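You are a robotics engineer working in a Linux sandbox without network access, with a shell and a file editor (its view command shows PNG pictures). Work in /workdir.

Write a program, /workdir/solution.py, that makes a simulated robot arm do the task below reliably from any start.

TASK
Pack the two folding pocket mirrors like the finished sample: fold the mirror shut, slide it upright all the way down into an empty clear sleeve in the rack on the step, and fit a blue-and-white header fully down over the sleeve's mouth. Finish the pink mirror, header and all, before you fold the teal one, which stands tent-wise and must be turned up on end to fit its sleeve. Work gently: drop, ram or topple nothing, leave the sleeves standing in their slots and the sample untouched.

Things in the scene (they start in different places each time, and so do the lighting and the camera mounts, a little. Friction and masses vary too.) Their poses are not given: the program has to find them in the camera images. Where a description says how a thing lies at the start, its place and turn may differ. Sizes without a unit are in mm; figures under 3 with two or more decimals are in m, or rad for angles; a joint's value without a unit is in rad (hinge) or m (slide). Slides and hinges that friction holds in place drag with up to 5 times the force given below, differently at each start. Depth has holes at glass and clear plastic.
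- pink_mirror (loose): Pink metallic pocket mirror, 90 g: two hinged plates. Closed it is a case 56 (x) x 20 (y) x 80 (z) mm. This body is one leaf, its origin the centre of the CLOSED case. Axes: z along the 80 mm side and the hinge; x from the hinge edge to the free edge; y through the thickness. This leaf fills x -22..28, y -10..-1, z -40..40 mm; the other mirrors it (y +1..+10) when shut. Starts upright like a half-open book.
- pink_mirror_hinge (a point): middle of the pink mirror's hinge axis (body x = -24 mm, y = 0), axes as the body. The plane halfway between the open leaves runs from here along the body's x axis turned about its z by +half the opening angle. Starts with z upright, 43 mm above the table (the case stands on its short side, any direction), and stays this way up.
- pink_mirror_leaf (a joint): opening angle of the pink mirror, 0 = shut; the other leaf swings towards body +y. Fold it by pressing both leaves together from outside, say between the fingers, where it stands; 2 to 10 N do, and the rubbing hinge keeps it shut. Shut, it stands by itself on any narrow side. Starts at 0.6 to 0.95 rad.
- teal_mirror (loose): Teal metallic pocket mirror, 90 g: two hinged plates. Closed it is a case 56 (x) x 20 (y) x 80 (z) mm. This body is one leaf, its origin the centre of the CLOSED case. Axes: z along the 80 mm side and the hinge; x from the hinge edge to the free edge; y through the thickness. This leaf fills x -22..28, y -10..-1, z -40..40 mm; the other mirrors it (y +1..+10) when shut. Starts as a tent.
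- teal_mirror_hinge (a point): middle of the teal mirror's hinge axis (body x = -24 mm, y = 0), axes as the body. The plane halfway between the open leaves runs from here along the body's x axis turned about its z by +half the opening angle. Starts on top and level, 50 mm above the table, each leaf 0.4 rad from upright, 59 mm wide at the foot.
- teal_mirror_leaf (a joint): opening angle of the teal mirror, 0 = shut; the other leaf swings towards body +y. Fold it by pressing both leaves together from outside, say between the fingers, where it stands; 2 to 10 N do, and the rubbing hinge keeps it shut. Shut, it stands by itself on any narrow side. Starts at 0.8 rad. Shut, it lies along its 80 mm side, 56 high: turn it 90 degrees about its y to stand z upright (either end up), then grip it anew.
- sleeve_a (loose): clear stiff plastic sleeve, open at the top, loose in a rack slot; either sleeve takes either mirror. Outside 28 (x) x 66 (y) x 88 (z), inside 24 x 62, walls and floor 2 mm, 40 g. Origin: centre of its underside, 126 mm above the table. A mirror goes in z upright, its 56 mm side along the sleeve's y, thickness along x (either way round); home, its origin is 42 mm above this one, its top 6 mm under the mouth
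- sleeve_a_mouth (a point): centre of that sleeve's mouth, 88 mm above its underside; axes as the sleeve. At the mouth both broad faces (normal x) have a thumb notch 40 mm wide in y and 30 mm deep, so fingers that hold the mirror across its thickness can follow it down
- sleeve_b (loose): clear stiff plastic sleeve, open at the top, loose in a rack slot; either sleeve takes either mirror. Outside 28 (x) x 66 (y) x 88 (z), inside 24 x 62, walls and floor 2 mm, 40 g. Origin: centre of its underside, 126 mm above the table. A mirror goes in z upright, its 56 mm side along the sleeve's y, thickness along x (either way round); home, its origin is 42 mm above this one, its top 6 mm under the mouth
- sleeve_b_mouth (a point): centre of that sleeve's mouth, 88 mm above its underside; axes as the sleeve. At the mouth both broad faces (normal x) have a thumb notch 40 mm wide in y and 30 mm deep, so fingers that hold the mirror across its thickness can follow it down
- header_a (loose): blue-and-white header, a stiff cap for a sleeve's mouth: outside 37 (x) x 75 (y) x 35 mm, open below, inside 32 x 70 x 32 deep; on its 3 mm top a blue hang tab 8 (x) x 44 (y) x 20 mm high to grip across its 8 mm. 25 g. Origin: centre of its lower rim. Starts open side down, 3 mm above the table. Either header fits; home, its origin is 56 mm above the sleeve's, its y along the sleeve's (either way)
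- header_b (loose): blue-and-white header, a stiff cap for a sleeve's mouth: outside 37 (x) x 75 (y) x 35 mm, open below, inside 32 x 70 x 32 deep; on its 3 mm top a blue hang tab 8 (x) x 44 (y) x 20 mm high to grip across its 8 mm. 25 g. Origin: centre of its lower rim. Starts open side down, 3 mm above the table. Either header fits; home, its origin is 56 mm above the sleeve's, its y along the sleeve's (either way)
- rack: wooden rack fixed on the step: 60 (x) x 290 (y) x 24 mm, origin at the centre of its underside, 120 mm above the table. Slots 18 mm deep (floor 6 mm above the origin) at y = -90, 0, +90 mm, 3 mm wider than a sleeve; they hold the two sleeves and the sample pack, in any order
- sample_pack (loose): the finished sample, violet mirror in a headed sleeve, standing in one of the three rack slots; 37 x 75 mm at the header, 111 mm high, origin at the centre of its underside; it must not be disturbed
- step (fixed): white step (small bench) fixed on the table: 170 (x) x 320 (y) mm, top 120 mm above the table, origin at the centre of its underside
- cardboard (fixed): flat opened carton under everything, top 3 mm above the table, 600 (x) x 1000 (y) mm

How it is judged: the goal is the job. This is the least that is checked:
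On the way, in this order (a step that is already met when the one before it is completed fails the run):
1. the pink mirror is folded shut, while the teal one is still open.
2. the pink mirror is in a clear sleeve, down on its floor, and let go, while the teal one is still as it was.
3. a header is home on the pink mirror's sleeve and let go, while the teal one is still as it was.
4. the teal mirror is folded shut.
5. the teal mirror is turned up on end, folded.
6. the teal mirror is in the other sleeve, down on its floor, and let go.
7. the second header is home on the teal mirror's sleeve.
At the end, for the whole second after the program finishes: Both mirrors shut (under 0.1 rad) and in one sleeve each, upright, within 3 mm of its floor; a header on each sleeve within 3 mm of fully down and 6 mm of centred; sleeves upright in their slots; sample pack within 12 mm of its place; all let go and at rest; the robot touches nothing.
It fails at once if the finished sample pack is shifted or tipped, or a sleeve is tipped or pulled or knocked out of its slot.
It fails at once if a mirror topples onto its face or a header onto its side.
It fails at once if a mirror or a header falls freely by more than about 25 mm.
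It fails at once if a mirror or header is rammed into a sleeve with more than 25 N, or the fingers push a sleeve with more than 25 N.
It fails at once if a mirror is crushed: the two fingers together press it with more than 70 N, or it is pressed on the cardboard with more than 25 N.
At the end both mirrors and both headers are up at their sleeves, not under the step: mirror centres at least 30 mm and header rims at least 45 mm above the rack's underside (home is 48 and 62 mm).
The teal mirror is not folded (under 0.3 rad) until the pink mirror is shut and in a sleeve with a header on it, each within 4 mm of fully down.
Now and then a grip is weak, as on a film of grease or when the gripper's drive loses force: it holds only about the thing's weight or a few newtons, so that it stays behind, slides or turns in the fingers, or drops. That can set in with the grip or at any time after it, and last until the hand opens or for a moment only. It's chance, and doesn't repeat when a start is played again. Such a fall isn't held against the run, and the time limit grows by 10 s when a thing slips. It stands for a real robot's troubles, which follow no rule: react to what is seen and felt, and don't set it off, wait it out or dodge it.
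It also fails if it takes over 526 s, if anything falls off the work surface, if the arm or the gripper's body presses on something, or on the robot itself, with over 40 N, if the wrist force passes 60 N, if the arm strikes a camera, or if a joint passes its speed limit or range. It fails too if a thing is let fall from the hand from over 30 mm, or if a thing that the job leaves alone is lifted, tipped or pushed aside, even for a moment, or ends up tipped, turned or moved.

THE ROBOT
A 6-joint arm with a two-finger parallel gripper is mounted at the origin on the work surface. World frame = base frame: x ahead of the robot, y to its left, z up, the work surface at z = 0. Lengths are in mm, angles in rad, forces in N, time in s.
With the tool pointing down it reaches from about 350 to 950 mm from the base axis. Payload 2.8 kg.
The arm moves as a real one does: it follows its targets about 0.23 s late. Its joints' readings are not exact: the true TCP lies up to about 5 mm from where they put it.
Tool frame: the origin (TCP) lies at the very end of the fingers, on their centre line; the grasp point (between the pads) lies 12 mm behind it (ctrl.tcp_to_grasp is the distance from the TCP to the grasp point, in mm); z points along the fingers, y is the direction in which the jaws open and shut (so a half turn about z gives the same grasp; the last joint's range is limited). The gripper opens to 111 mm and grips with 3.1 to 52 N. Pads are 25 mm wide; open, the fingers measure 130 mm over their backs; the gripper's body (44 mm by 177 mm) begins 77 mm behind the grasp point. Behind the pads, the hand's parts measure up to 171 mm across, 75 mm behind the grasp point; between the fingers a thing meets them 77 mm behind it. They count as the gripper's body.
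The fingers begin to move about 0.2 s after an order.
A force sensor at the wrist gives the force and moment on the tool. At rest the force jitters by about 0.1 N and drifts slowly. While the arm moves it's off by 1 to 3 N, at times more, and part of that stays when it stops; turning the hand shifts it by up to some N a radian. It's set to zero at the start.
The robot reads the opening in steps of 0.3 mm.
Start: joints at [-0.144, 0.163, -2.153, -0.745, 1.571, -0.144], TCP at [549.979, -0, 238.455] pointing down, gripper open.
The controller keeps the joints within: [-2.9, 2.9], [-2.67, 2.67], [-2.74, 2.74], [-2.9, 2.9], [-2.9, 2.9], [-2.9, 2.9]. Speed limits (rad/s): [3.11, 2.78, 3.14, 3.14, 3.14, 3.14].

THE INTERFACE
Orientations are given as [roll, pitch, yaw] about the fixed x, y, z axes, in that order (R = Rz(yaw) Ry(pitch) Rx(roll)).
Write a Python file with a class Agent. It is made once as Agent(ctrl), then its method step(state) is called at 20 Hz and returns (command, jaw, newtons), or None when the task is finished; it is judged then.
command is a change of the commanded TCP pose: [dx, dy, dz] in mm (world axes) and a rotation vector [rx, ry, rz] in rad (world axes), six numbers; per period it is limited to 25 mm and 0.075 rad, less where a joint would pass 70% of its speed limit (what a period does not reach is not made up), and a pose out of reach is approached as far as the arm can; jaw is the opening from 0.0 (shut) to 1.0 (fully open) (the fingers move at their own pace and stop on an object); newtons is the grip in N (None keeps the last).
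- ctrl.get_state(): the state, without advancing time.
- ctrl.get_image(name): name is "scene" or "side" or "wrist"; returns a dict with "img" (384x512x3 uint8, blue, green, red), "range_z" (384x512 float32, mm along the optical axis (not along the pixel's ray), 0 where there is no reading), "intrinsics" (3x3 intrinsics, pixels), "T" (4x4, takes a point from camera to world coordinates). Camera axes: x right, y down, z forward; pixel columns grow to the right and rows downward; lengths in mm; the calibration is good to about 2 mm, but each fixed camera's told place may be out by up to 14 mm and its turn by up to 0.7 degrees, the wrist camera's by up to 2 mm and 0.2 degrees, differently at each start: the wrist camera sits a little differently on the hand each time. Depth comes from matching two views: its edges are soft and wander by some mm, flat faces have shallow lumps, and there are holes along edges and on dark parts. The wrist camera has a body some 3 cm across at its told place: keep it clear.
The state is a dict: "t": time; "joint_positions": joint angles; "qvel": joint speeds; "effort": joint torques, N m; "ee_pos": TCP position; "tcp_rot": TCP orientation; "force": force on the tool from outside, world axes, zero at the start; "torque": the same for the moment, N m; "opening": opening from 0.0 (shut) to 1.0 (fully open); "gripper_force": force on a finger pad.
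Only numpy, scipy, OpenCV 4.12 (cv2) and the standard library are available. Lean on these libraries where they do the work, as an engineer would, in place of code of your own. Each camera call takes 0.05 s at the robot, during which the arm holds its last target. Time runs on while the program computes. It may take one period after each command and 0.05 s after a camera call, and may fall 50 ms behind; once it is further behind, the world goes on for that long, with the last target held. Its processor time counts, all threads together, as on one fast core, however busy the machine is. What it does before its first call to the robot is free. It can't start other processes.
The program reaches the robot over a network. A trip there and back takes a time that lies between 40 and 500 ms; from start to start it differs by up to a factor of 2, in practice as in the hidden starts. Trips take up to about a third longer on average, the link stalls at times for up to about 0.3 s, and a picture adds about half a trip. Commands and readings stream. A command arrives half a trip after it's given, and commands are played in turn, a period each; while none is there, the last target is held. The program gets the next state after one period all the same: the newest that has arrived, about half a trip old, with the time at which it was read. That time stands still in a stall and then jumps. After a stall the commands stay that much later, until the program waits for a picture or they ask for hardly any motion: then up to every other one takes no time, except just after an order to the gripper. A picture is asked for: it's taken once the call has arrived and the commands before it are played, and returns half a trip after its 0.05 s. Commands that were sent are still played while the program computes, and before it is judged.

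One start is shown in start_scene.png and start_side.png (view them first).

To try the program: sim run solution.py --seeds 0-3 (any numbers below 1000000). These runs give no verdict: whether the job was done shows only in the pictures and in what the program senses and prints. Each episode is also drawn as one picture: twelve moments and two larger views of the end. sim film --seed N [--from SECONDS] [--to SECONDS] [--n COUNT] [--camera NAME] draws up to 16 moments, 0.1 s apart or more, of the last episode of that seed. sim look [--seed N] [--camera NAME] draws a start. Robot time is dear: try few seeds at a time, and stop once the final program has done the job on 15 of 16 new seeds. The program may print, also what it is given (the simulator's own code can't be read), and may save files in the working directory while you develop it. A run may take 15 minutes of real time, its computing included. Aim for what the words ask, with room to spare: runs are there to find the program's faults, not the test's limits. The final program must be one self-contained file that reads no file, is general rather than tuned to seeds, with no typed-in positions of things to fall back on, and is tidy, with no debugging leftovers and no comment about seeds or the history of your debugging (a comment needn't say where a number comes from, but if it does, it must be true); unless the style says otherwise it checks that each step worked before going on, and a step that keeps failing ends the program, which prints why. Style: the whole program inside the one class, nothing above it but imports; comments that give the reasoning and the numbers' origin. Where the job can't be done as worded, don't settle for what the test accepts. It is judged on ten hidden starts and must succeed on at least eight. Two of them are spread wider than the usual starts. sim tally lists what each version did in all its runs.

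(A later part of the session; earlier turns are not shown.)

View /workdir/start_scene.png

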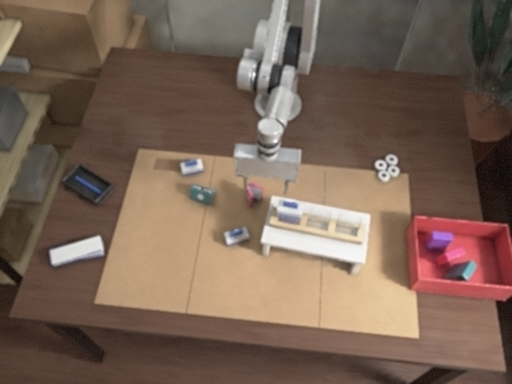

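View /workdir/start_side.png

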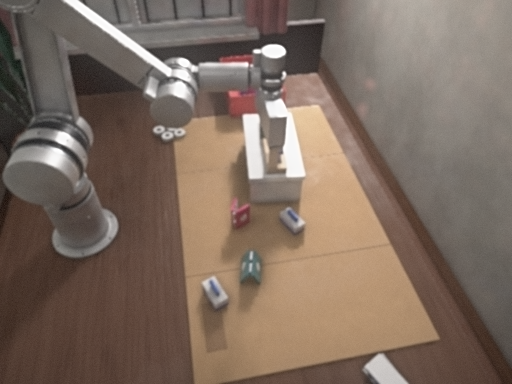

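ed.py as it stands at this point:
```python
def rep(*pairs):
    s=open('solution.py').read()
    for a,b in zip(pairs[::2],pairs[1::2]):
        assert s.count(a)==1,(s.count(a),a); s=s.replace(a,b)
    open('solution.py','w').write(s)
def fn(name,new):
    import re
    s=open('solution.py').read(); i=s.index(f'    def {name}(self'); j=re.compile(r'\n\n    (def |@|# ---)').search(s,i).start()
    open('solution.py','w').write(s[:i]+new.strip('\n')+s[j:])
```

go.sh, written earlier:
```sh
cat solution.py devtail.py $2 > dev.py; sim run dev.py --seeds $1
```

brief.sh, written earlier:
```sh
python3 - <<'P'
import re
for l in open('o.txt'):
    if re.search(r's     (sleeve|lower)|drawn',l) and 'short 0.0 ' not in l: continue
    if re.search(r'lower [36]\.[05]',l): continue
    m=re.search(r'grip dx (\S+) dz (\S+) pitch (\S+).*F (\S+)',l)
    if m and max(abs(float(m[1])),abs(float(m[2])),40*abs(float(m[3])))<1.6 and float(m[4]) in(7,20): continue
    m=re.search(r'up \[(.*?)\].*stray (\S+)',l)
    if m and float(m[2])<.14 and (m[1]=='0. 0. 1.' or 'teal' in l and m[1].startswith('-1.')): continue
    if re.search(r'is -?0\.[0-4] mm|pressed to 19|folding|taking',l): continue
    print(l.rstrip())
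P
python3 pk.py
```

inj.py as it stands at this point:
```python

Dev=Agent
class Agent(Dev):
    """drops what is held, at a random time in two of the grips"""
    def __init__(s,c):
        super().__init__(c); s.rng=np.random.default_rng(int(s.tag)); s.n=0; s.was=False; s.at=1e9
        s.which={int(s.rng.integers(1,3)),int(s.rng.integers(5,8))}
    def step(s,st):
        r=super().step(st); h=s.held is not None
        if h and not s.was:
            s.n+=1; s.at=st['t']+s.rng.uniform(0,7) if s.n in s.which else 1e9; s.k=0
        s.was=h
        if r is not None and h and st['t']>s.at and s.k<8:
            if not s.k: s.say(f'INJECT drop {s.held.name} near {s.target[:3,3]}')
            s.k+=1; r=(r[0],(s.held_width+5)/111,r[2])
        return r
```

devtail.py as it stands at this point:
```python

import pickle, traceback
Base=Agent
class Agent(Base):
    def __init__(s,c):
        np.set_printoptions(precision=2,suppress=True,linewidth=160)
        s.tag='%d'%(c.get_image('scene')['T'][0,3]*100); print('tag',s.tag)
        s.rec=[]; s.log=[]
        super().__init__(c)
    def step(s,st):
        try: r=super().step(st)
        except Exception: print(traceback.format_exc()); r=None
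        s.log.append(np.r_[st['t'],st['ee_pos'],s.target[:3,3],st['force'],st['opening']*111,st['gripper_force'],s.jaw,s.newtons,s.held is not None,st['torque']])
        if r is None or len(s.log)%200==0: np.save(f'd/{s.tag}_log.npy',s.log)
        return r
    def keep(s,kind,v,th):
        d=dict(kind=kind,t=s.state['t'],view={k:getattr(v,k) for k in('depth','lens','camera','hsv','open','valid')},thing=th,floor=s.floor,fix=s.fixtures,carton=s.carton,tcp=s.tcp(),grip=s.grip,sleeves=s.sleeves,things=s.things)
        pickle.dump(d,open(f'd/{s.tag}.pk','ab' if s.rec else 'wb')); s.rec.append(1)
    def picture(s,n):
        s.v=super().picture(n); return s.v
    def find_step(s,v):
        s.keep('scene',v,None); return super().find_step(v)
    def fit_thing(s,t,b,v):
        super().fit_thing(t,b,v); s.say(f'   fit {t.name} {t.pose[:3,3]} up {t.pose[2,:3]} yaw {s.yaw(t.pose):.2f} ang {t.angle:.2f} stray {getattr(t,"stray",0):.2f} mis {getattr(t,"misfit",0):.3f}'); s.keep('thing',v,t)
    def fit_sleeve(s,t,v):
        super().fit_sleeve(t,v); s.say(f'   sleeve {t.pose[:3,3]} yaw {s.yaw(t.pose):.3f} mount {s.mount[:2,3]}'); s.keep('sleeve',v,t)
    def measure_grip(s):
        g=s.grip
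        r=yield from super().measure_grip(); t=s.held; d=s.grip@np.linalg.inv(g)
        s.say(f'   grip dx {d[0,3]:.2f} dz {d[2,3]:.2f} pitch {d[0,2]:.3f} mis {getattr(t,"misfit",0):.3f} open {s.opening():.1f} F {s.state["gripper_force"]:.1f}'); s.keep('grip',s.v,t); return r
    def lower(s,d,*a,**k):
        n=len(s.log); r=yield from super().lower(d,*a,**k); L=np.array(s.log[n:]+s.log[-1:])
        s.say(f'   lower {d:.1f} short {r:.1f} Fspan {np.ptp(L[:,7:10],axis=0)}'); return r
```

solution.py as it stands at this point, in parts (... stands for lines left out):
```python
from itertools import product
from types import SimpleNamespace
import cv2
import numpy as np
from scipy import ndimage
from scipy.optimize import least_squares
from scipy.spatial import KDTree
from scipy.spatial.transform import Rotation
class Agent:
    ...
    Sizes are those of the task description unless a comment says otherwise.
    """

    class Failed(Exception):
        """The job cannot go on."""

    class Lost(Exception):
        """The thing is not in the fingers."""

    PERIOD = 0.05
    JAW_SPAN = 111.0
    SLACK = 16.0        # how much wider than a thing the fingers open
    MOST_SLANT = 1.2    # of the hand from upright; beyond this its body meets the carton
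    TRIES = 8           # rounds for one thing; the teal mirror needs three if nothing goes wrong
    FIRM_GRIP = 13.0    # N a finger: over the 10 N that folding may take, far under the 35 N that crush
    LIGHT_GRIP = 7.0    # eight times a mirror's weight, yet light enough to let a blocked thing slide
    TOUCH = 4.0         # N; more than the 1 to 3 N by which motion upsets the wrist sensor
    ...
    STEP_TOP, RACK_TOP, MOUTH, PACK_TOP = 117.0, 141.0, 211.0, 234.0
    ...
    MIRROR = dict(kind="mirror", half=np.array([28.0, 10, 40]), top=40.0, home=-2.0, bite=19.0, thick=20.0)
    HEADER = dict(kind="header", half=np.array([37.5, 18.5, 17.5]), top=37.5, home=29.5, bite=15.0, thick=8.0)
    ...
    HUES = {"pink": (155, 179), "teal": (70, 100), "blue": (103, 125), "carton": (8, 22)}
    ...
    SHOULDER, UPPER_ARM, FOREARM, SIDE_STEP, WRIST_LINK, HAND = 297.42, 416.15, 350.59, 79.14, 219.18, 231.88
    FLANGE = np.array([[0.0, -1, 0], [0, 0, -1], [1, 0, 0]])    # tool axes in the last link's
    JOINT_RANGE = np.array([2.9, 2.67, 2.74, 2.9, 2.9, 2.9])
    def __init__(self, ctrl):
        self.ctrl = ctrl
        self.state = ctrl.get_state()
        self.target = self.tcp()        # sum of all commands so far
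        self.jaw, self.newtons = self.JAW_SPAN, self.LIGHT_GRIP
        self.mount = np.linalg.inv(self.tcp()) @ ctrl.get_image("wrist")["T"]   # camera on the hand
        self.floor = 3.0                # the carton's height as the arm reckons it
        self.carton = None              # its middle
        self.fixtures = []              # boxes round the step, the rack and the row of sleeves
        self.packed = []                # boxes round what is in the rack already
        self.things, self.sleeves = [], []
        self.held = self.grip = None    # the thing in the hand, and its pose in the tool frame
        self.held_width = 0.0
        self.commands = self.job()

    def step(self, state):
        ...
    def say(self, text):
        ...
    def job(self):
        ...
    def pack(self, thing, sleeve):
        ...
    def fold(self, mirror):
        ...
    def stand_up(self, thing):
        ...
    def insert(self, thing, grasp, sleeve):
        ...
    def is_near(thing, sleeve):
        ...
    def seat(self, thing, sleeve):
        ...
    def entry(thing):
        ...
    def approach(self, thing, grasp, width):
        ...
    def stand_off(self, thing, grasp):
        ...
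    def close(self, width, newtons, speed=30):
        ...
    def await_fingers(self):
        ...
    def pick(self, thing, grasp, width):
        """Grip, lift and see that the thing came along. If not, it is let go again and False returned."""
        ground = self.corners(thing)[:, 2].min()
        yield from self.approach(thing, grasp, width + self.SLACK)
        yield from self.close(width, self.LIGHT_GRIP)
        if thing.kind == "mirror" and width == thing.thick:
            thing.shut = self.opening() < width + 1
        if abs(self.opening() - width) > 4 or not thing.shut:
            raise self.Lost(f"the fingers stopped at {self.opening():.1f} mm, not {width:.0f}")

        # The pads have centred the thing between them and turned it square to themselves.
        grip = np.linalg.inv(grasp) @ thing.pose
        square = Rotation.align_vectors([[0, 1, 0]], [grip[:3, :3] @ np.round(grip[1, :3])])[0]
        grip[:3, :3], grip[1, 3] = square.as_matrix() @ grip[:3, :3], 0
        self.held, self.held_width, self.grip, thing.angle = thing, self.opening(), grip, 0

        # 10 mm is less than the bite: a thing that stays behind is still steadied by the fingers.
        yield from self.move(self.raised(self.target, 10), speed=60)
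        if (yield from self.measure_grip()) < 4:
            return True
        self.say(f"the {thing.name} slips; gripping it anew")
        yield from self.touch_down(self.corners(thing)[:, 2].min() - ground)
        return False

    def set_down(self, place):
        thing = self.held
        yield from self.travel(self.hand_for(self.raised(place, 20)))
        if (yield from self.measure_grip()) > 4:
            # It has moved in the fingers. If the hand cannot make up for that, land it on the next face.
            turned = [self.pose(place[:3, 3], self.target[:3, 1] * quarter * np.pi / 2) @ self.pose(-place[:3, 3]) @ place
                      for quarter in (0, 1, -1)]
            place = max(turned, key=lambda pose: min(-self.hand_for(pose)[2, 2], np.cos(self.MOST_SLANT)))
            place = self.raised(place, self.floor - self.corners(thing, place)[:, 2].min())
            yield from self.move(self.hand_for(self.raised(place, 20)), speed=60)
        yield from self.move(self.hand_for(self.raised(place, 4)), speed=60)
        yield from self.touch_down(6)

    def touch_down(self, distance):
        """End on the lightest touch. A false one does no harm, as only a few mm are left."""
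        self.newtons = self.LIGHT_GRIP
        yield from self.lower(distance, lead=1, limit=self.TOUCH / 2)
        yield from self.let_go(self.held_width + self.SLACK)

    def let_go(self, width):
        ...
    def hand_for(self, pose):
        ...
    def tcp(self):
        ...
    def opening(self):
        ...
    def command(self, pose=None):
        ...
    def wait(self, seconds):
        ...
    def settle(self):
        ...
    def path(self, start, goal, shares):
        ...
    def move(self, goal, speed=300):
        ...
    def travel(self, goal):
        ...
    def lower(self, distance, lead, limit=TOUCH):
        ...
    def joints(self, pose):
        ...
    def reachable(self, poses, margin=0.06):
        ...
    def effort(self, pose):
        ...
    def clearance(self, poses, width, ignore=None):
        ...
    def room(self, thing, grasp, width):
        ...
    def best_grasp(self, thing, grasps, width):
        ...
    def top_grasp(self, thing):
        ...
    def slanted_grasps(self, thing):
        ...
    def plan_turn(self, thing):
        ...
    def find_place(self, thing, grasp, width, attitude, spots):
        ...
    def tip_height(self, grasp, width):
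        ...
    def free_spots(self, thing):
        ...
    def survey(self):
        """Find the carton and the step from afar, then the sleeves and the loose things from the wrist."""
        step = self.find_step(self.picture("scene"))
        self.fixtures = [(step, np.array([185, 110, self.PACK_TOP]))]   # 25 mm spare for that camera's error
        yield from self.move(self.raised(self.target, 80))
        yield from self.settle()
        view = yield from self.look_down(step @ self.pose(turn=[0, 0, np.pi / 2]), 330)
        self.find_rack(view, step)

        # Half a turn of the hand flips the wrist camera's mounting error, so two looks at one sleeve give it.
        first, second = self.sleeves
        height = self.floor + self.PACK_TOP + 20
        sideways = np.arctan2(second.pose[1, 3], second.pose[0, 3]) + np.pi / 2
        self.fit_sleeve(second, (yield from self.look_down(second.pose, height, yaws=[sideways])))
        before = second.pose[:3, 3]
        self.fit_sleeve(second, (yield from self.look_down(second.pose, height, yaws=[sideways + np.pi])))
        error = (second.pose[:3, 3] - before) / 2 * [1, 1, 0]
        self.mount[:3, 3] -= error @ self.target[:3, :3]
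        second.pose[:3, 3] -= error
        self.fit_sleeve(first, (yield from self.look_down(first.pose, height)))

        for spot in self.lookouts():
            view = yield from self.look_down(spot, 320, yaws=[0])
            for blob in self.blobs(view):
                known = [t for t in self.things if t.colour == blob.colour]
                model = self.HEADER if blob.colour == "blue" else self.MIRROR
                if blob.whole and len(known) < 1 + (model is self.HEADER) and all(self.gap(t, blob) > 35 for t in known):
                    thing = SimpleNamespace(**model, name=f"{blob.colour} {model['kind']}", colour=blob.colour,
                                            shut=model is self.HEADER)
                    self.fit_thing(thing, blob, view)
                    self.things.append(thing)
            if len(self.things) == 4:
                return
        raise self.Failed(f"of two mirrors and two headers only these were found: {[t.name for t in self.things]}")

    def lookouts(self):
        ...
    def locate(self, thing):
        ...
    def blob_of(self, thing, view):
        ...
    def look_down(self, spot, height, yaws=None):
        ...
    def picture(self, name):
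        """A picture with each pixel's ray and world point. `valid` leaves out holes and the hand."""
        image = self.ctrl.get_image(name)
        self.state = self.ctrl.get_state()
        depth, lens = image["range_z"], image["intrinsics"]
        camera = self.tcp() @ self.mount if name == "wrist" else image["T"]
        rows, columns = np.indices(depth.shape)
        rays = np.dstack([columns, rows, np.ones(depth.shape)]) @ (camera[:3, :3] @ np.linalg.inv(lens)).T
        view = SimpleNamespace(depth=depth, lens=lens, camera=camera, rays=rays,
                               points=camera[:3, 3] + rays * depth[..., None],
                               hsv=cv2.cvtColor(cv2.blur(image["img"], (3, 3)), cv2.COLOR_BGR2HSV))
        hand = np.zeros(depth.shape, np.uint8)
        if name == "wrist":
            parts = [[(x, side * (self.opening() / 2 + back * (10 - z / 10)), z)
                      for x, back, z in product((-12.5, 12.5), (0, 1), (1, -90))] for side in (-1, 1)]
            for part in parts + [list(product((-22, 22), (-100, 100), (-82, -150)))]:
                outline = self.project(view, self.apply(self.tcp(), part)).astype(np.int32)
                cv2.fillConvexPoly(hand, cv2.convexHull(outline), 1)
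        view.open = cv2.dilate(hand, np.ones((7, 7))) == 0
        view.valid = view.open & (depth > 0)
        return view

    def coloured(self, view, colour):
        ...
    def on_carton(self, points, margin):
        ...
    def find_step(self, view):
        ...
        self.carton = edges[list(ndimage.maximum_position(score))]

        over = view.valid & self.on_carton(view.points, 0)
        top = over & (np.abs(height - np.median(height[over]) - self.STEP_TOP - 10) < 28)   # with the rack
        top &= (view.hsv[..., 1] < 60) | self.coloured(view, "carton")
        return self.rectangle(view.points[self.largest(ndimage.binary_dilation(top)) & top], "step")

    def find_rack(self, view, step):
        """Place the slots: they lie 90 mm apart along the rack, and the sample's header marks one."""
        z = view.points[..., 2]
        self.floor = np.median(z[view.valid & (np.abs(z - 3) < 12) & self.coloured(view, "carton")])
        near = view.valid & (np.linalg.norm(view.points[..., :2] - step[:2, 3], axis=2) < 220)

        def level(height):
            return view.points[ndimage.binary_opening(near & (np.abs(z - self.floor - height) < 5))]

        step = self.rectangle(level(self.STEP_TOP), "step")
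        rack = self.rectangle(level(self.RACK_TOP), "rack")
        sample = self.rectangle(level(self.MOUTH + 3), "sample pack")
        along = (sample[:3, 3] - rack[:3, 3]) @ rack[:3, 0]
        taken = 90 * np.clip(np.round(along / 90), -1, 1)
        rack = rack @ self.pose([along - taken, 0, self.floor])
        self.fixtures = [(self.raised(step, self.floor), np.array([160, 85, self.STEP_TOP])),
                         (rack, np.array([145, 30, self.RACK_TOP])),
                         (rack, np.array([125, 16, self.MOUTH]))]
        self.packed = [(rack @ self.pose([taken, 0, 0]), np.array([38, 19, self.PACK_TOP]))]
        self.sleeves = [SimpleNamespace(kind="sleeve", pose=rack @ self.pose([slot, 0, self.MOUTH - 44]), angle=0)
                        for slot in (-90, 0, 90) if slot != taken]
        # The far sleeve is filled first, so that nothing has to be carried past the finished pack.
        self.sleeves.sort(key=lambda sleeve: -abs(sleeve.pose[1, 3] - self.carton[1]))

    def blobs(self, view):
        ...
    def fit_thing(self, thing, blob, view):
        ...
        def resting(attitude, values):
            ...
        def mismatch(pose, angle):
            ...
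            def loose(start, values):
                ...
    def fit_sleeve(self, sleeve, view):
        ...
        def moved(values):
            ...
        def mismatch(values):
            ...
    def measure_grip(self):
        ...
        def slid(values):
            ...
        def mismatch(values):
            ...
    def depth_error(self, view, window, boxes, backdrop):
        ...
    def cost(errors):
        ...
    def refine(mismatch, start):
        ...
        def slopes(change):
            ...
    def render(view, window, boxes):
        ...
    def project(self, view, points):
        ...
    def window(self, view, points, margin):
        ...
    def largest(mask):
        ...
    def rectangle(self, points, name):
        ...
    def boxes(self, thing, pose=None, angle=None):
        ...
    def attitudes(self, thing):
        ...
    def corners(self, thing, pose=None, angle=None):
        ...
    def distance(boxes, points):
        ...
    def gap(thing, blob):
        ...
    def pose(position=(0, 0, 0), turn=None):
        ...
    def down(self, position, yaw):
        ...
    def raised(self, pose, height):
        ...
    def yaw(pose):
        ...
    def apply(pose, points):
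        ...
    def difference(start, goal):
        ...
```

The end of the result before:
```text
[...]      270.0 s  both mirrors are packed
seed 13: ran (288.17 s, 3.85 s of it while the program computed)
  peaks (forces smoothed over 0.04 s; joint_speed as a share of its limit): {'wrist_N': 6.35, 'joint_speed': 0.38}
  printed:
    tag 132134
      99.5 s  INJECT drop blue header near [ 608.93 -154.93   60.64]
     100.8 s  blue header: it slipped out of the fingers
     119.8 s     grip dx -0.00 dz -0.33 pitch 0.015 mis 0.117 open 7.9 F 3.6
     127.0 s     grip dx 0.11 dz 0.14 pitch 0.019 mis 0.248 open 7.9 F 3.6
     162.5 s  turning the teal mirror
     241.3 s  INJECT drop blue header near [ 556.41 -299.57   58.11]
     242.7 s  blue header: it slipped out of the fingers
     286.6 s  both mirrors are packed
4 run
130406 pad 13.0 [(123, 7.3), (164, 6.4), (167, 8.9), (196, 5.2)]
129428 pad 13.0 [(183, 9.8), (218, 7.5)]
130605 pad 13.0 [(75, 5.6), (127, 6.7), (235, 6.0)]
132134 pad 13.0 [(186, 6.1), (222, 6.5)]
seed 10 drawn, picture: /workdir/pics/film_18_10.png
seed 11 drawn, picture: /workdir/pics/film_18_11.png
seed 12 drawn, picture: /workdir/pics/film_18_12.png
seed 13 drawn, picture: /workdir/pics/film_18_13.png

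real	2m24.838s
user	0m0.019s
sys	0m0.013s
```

```bash
cd /workdir; sed -n '/tag 130406/,/packed/p' o.txt | awk '$1>135 && $1<205'; python3 show.py 130406 135 205; python3 -c "
import numpy as np;np.set_printoptions(precision=1,suppress=True,linewidth=170)
for g,a,b,k in(('130406',162.5,169,4),('130605',231,238,5),('132134',116,140,30)):L=np.load(f'd/{g}_log.npy');t=L[:,0];print(L[(t>a)&(t<b)][::k][:,[0,3,6,7,8,9,10,11,12]])"
```

View /workdir/m.png

```text
     142.7 s  pressed to 19.9 mm
     148.0 s     fit teal mirror [ 506.16 -123.02   30.56] up [-1.  0.  0.] yaw -0.56 ang 0.11 stray 0.03 mis 0.171
     148.0 s  turning the teal mirror
     158.2 s     grip dx -1.99 dz -1.94 pitch -0.001 mis 0.809 open 19.9 F 7.0
     163.1 s     grip dx 1.75 dz 0.29 pitch 0.071 mis 0.469 open 19.9 F 13.0
     166.9 s     lower 6.0 short 0.0 Fspan [2.56 3.3  6.82]
     173.6 s     fit teal mirror [ 539.   -180.68   42.74] up [0. 0. 1.] yaw 1.25 ang 0.00 stray 0.04 mis 0.404
     173.6 s  taking the teal mirror to its sleeve
     180.1 s     grip dx -0.02 dz -1.91 pitch -0.003 mis 0.297 open 19.9 F 7.0
     185.6 s     grip dx 0.26 dz -0.29 pitch 0.014 mis 0.479 open 19.9 F 7.0
     191.3 s     lower 7.0 short 1.0 Fspan [0.53 1.16 1.42]
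     195.8 s     lower 79.0 short 1.0 Fspan [1.56 1.25 1.38]
     196.7 s     lower 3.5 short 0.0 Fspan [1.31 1.56 4.32]
     201.5 s  the teal mirror is 0.6 mm above home
     201.5 s     sleeve [578.72 181.2  169.75] yaw 1.439 mount [ 73.86 -12.26]
[[162.5  52.8  52.1   0.1  -0.5  -0.6  19.9  13.    0. ]
 [163.4  52.6  44.1   0.1  -0.3  -0.6  19.9  13.    0. ]
 [163.6  52.6  36.1   0.1  -0.3  -0.6  19.9  13.    0. ]
 [163.8  52.3  35.6   0.2  -0.2  -0.4  19.9  13.    0. ]
 [164.   45.1  35.6  -0.5   0.2   0.2  19.9  13.    0. ]
 [164.2  37.2  35.6  -0.9  -1.3   4.   19.9   7.    0. ]
 [164.4  36.5  35.6  -1.   -1.8   4.   19.9   7.    0. ]
 [164.6  36.3  35.6  -1.4  -2.9   5.4  19.9   7.    0. ]
 [164.8  36.   35.6  -0.3  -2.5   4.7  19.9   7.    0. ]
 [165.   35.9  35.6  -0.2  -2.8   5.2  19.9   7.    0. ]
 [165.2  35.9  35.6  -0.2  -2.9   5.2  19.9   7.    0. ]
 [165.4  35.9  35.6   0.6  -2.9   5.2  19.9   7.    0. ]
 [165.6  35.5  35.6   1.   -1.8   3.4  19.9   7.    0. ]
 [165.8  35.4  35.6   1.   -1.3   2.7  19.9   7.    0. ]
 [166.   35.4  35.6   1.   -1.4   2.8  19.9   7.    0. ]
 [166.2  35.4  35.3   0.9  -1.3   2.7  19.9   7.    0. ]
 [166.4  35.4  35.    0.9  -1.3   2.6  19.9   7.    0. ]
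 [166.6  35.4  34.6   1.   -1.3   2.7  19.9   7.    0. ]
 [166.8  35.4  34.4   1.1  -1.3   2.7  19.9   7.    0. ]
 [167.   34.8  35.7   0.7  -3.8   7.9  19.9   7.   20.9]
 [167.2  34.5  35.7   1.5  -3.4   7.9  19.9   7.   26.9]
 [167.4  34.3  35.7   1.2  -1.5   8.5  19.9   7.   32.9]
 [168.2  34.1  35.7   0.1  -0.4   0.2  35.7   0.   35.9]
 [168.4  34.9  35.7   0.2  -0.2   0.3  36.    0.   35.9]
 [168.6  35.6  38.3   0.1  -0.    0.3  36.    0.   35.9]
 [168.8  35.5  54.3   0.1  -0.3   0.1  36.    0.   35.9]]
[[231.3  48.1  48.    0.    0.4  -0.    7.9   1.4   0. ]
 [231.6  48.1  48.    0.    0.4   0.1   7.9   1.1   0. ]
 [231.8  48.1  53.    0.    0.3   0.    7.9   1.1   0. ]
 [232.1  48.1  58.    0.    0.4  -0.    7.9   1.1   0. ]
 [232.3  48.1  58.    0.1   0.3   0.    7.9   1.1   0. ]
 [232.5  54.6  58.   -0.   -0.2   0.5   7.9   1.1   0. ]
 [232.8  58.3  58.    0.1   0.1   0.1   7.9   1.1   0. ]
 [233.1  57.9  58.   -0.1   0.2  -0.1   7.9   1.1   0. ]
 [233.3  58.5  58.   -0.5   0.2   1.1   7.4   2.7   0. ]
 [233.6  58.7  58.   -0.1   0.5   0.2   6.6   1.1   0. ]
 [233.8  58.7  58.   -0.2   0.4   0.    6.6   1.1   0. ]
 [234.   58.7  58.   -0.2   0.4   0.1   6.6   1.1   0. ]
 [234.3  58.5  58.    1.    0.1   2.3   7.1   1.7   0. ]
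 [234.6  58.4  58.4   0.4   0.2   1.9   7.7   1.2   7.2]
 [235.5  58.4  58.4   0.3   0.2   2.1   7.7   1.2  14.7]
 [235.7  58.4  58.4   0.2   0.1   2.2   7.7   1.2  22.2]
 [236.6  58.2  58.4   0.2   0.2  -0.1  25.    0.   25.2]
 [236.8  58.2  58.4   0.1   0.2  -0.1  25.3   0.   25.2]
 [237.1  58.2  70.7   0.1   0.1  -0.   25.3   0.   25.2]
 [237.3  58.2 103.7   0.1   0.2   0.   25.3   0.   25.2]
 [237.6  60.1 127.5   0.3  -0.2  -0.4  25.3   0.   25.2]
 [237.8  82.9 122.9  -0.4   0.2  -0.   25.3   0.   25.2]]
[[116.   46.4  46.4   0.3   0.2  -0.4   7.9   3.6   0. ]
 [117.5  56.3  56.4   0.3   0.1  -0.5   7.9   3.6   0. ]
 [120.   56.7  64.5   0.3   0.   -0.3   7.9   3.6   0. ]
 [121.5 103.2 185.9   0.1   0.6  -0.4   7.9   3.6   0. ]
 [123.  267.4 287.    0.1   0.2  -1.1   7.9   3.6   0. ]
 [124.5 285.9 287.    0.5   0.3   0.4   7.9   3.6   0. ]
 [126.  286.2 287.    0.4  -0.2  -0.3   7.9   3.6   0. ]
 [128.4 266.8 260.2   0.1   0.2  -0.3   7.9   3.6   0. ]
 [129.9 259.8 258.6   0.4  -0.2   0.    7.9   3.6   0. ]
 [131.4 257.6 256.4   0.4  -0.2  -0.    7.9   3.6   0. ]
 [132.9 255.4 254.2   0.4  -0.   -0.3   7.9   3.6   0. ]
 [134.4 253.3 250.8   0.4  -0.2  -0.2   7.9   3.6   0. ]
 [135.8 239.  228.2   0.5  -0.4  -0.3   7.9   3.6   0. ]
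 [137.4 228.4 227.4   0.2  -0.3  -0.2   7.9   3.6   0. ]
 [138.9 226.5 225.6   0.4  -0.2  -0.5   7.9   3.6   0. ]]
```

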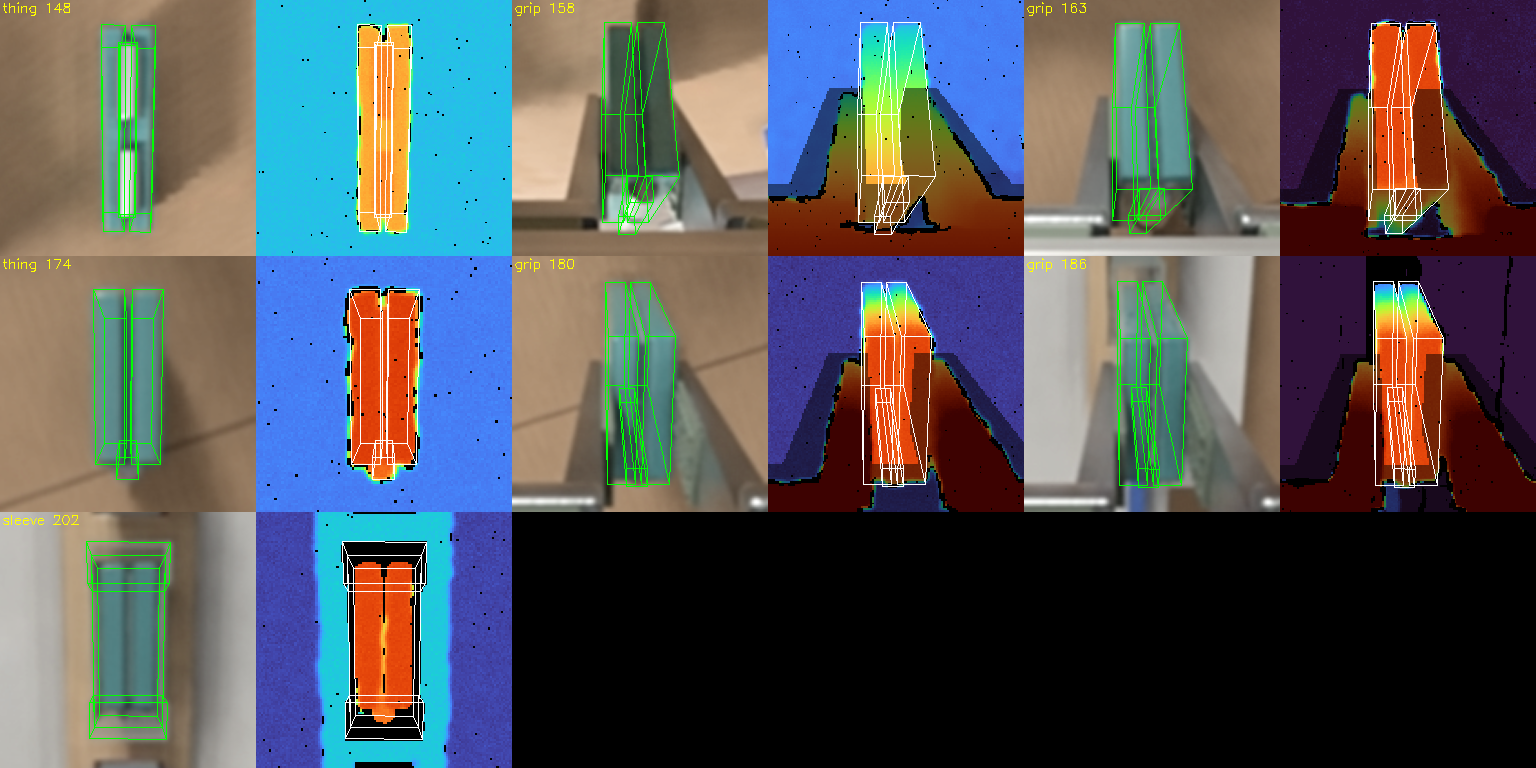

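```bash
cd /workdir; python3 - <<'E'
from ed import *
rep('''        view = yield from self.look_down(step @ self.pose(turn=[0, 0, np.pi / 2]), 330)
        self.find_rack(view, step)
''','''        self.scale_depth((yield from self.look_down(step @ self.pose(turn=[0, 0, np.pi / 2]), 330)), step)
        self.find_rack(self.picture("wrist"), step)
''','''    def find_rack(self''','''    def scale_depth(self, view, step):
        """The wrist camera's depth can be a percent off in scale; the step's known height corrects that."""
        points = view.points[view.valid & self.on_carton(view.points, 30)]
        points = points[np.linalg.norm(points[:, :2] - step[:2, 3], axis=1) < 300]
        levels = [points[np.abs(points[:, 2] - self.floor - height) < 14] for height in (0, self.STEP_TOP)]
        if min(map(len, levels)) < 1000:
            raise self.Failed("the step is not seen from the wrist")
        points = np.vstack([level[np.abs(level[:, 2] - np.median(level[:, 2])) < 3] for level in levels])
        planes = np.c_[points[:, :2], np.ones(len(points)), points[:, 2] > self.STEP_TOP / 2]   # two, parallel
        self.depth_scale = self.STEP_TOP / np.linalg.lstsq(planes, points[:, 2], rcond=None)[0][3]

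    def find_rack(self''','''image["range_z"], image["intrinsics"]''','''image["range_z"] * self.depth_scale, image["intrinsics"]''',
'''        self.floor = 3.0 ''','''        self.depth_scale = 1.0
        self.floor = 3.0 ''',
'''        self.floor = np.median(z[view.valid & (np.abs(z - 3) < 12) & self.coloured(view, "carton")])''',
'''        self.floor = np.median(z[view.valid & (np.abs(z - self.floor) < 12) & self.on_carton(view.points, 30)])''',
'''        yield from self.move(self.hand_for(self.raised(place, 4)), speed=60)
        yield from self.touch_down(6)''','''        self.newtons = self.LIGHT_GRIP
        yield from self.move(self.hand_for(self.raised(place, 4)), speed=40)
        yield from self.touch_down(6)''','''        self.newtons = self.LIGHT_GRIP
        yield from self.lower(distance''','''        yield from self.lower(distance''',
'''not {width:.0f}")
''','''not {width:.0f}")
        if self.grip_is_weak():
            raise self.Lost(f"the pads press with only {self.state['gripper_force']:.1f} N")
''','''        if (yield from self.measure_grip()) < 4:
''','''        if (yield from self.measure_grip()) < 4 and not self.grip_is_weak():
''','''    def set_down(self''','''    def grip_is_weak(self):
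        return self.state["gripper_force"] < 0.7 * self.newtons     # a sound grip reads just what was ordered

    def set_down(self''','"""The thing is not in the fingers."""','"""The fingers have no hold on the thing."""')
E
sed -i "s/mount {s.mount\[:2,3\]}/mount {s.mount[:2,3]} scale {s.depth_scale:.4f} floor {s.floor:.1f}/; s/short {r:.1f}/{\"free\" if r else \"FELT\"}/" devtail.py; sed -i "s/'short 0.0 '/'FELT'/" brief.sh
cat > inj.py <<'E'

Dev=Agent
class Agent(Dev):
    """drops what is held, on the way, in two of the grips"""
    def __init__(s,c):
        super().__init__(c); s.rng=np.random.default_rng(int(s.tag)); s.at=1e9; s.todo={'pink','blue'}; s.k=0
    def pick(s,t,*a):
        s.at=1e9; r=yield from super().pick(t,*a)
        if r and t.colour in s.todo: s.todo.remove(t.colour); s.at=len(s.log)+s.rng.uniform(15,100); s.k=0
        return r
    def step(s,st):
        r=super().step(st)
        if r is not None and s.held is not None and len(s.log)>s.at and s.k<8:
            if not s.k: s.say(f'INJECT drop {s.held.name} near {s.target[:3,3]}')
            s.k+=1; r=(r[0],(s.held_width+3)/111,r[2])
        return r
E
time sh go.sh 14-17 inj.py > o.txt; sh brief.sh; grep -E "drawn" o.txt; grep scale o.txt | awk 'NR%3==0'
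```

```text
seed 14: ran (99.6 s, 1.1 s of it while the program computed)
  peaks (forces smoothed over 0.04 s; joint_speed as a share of its limit): {'wrist_N': 1.35, 'joint_speed': 0.39}
  printed:
    tag 131748
      58.3 s  INJECT drop pink mirror near [368.99 130.57 231.39]
      59.5 s  pink mirror: it slipped out of the fingers
      98.1 s  giving up: the pink mirror is nowhere to be seen
seed 15: stopped at 102.70 s: the force at the wrist passed 60 N (102.7 s, 1.88 s of it while the program computed)
  peaks (forces smoothed over 0.04 s; joint_speed as a share of its limit): {'wrist_N': 61.55, 'joint_speed': 0.39}
  printed:
    tag 130031
      38.5 s     fit pink mirror [ 508.24 -398.91   47.13] up [0. 0. 1.] yaw -1.76 ang 0.77 stray 0.15 mis 0.215
      66.0 s  INJECT drop pink mirror near [495.33 291.64 307.4 ]
      67.2 s  pink mirror: it slipped out of the fingers
      74.2 s     fit pink mirror [506.95 406.05  34.63] up [-1.  0.  0.] yaw -1.66 ang 0.02 stray 0.02 mis 0.222
      82.0 s     fit pink mirror [508.56 407.78  35.05] up [-1.  0.  0.] yaw 1.49 ang 0.05 stray 0.01 mis 0.334
      82.0 s  turning the pink mirror
      93.3 s     grip dx 2.24 dz 13.21 pitch 0.035 mis 0.243 open 80.1 F 7.0
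      93.3 s  the pink mirror slips; gripping it anew
     101.1 s     fit pink mirror [509.34 414.2   35.08] up [-1.  0.  0.] yaw -1.65 ang 0.04 stray 0.03 mis 0.332
     101.1 s  turning the pink mirror
seed 16: ran (206.57 s, 3.38 s of it while the program computed)
  peaks (forces smoothed over 0.04 s; joint_speed as a share of its limit): {'wrist_N': 6.72, 'joint_speed': 0.38}
  printed:
    tag 132768
      58.1 s  INJECT drop pink mirror near [377.81 261.05 307.85]
      59.2 s  pink mirror: it slipped out of the fingers
      64.3 s     fit pink mirror [376.15 349.27  34.24] up [-1.  0.  0.] yaw 1.56 ang 0.00 stray 0.12 mis 0.235
      70.5 s     fit pink mirror [376.15 351.08  34.29] up [-1.  0.  0.] yaw -1.58 ang 0.03 stray 0.02 mis 0.321
      70.5 s  turning the pink mirror
      78.7 s     grip dx -1.26 dz 2.31 pitch 0.077 mis 0.340 open 19.9 F 7.0
     143.1 s  INJECT drop blue header near [ 692.12 -104.83  103.37]
     144.1 s  blue header: it slipped out of the fingers
    Traceback (most recent call last):
      File "/workdir/dev.py", line 975, in step
        try: r=super().step(st)
               ~~~~~~~~~~~~^^^^
      File "/workdir/dev.py", line 75, in step
        return next(self.commands, None)
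      File "/workdir/dev.py", line 86, in job
        yield from self.pack(next(t for t in self.things if t.colour == colour), sleeve)
      File "/workdir/dev.py", line 95, in pack
        yield from self.locate(thing)
      File "/workdir/dev.py", line 598, in locate
        self.fit_thing(thing, blob, view)
        ~~~~~~~~~~~~~~^^^^^^^^^^^^^^^^^^^
      File "/workdir/dev.py", line 988, in fit_thing
        super().fit_thing(t,b,v); s.say(f'   fit {t.name} {t.pose[:3,3]} up {t.pose[2,:3]} yaw {s.yaw(t.pose):.2f} ang {t.angle:.2f} stray {getattr(t,"stray",0):.2f} mis {getattr(t,"misfit",0):.3f}'); s.keep('thing',v,t)
                                                                                                                                                                                                         ~~~~~~^^^^^^^^^^^^^
      File "/workdir/dev.py", line 982, in keep
        pickle.dump(d,open(f'd/{s.tag}.pk','ab' if s.rec else 'wb')); s.rec.append(1)
        ~~~~~~~~~~~^^^^^^^^^^^^^^^^^^^^^^^^^^^^^^^^^^^^^^^^^^^^^^^^^
    OSError: [Errno 27] File too large
seed 17: ran (168.87 s, 3.03 s of it while the program computed)
  peaks (forces smoothed over 0.04 s; joint_speed as a share of its limit): {'wrist_N': 2.88, 'joint_speed': 0.38}
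  printed:
    tag 131796
      63.8 s  INJECT drop pink mirror near [380.15 258.11 304.71]
      64.9 s  pink mirror: it slipped out of the fingers
      70.0 s     fit pink mirror [316.14 263.71  15.88] up [0. 1. 0.] yaw 1.65 ang 0.00 stray 0.01 mis 0.166
      76.0 s     fit pink mirror [315.44 264.18  15.88] up [0. 1. 0.] yaw 1.64 ang 0.00 stray 0.00 mis 0.151
      76.0 s  turning the pink mirror
      87.2 s  pink mirror: the fingers stopped at 51.0 mm, not 56
      92.6 s     fit pink mirror [315.68 261.33  15.84] up [0. 1. 0.] yaw 1.64 ang 0.00 stray 0.00 mis 0.154
      92.6 s  turning the pink mirror
     101.6 s     grip dx 0.57 dz 0.39 pitch 0.064 mis 0.224 open 80.1 F 7.0
     122.5 s     fit pink mirror [ 539.33 -240.07   16.97] up [0. 1. 0.] yaw 1.15 ang 0.00 stray 0.00 mis 0.097
     122.5 s  turning the pink mirror
     128.8 s  pink mirror: the fingers stopped at 51.0 mm, not 56
     134.9 s     fit pink mirror [ 537.64 -242.47   17.01] up [0. 1. 0.] yaw 1.15 ang 0.00 stray 0.00 mis 0.108
     134.9 s  turning the pink mirror
     140.9 s  pink mirror: the fingers stopped at 51.0 mm, not 56
     146.9 s     fit pink mirror [ 536.52 -244.99   16.97] up [0. 1. 0.] yaw 1.14 ang 0.00 stray 0.00 mis 0.099
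     146.9 s  turning the pink mirror
     152.8 s  pink mirror: the fingers stopped at 51.0 mm, not 56
     158.9 s     fit pink mirror [ 535.07 -247.57   17.  ] up [0. 1. 0.] yaw 1.13 ang 0.00 stray 0.01 mis 0.115
     158.9 s  turning the pink mirror
     164.8 s  pink mirror: the fingers stopped at 51.0 mm, not 56
     167.2 s  giving up: the pink mirror is not home after 8 rounds
4 run
131748 pad 12.9 []
130031 pad 24.0 [(83, 55.0), (98, 13.5)]
132768 pad 13.0 [(90, 6.6), (123, 5.7)]
131796 pad 13.0 []
seed 14 drawn, picture: /workdir/pics/film_22_14.png
seed 15 drawn, picture: /workdir/pics/film_22_15.png
seed 16 drawn, picture: /workdir/pics/film_22_16.png
seed 17 drawn, picture: /workdir/pics/film_22_17.png
      24.0 s     sleeve [446.83 357.6  172.79] yaw 1.719 mount [ 73.46 -14.07] scale 1.0003 floor 5.0
      22.8 s     sleeve [633.09 270.62 174.04] yaw 1.394 mount [ 72.68 -11.87] scale 1.0029 floor 6.4
      21.5 s     sleeve [517.6  254.8  173.33] yaw 1.522 mount [ 73.86 -13.51] scale 1.0068 floor 6.4
      18.3 s     sleeve [509.88  82.69 173.38] yaw 1.523 mount [ 71.85 -14.14] scale 0.9992 floor 6.7

real	1m34.880s
user	0m0.031s
sys	0m0.000s
```

View /workdir/pics/film_22_14.png

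View /workdir/pics/film_22_15.png

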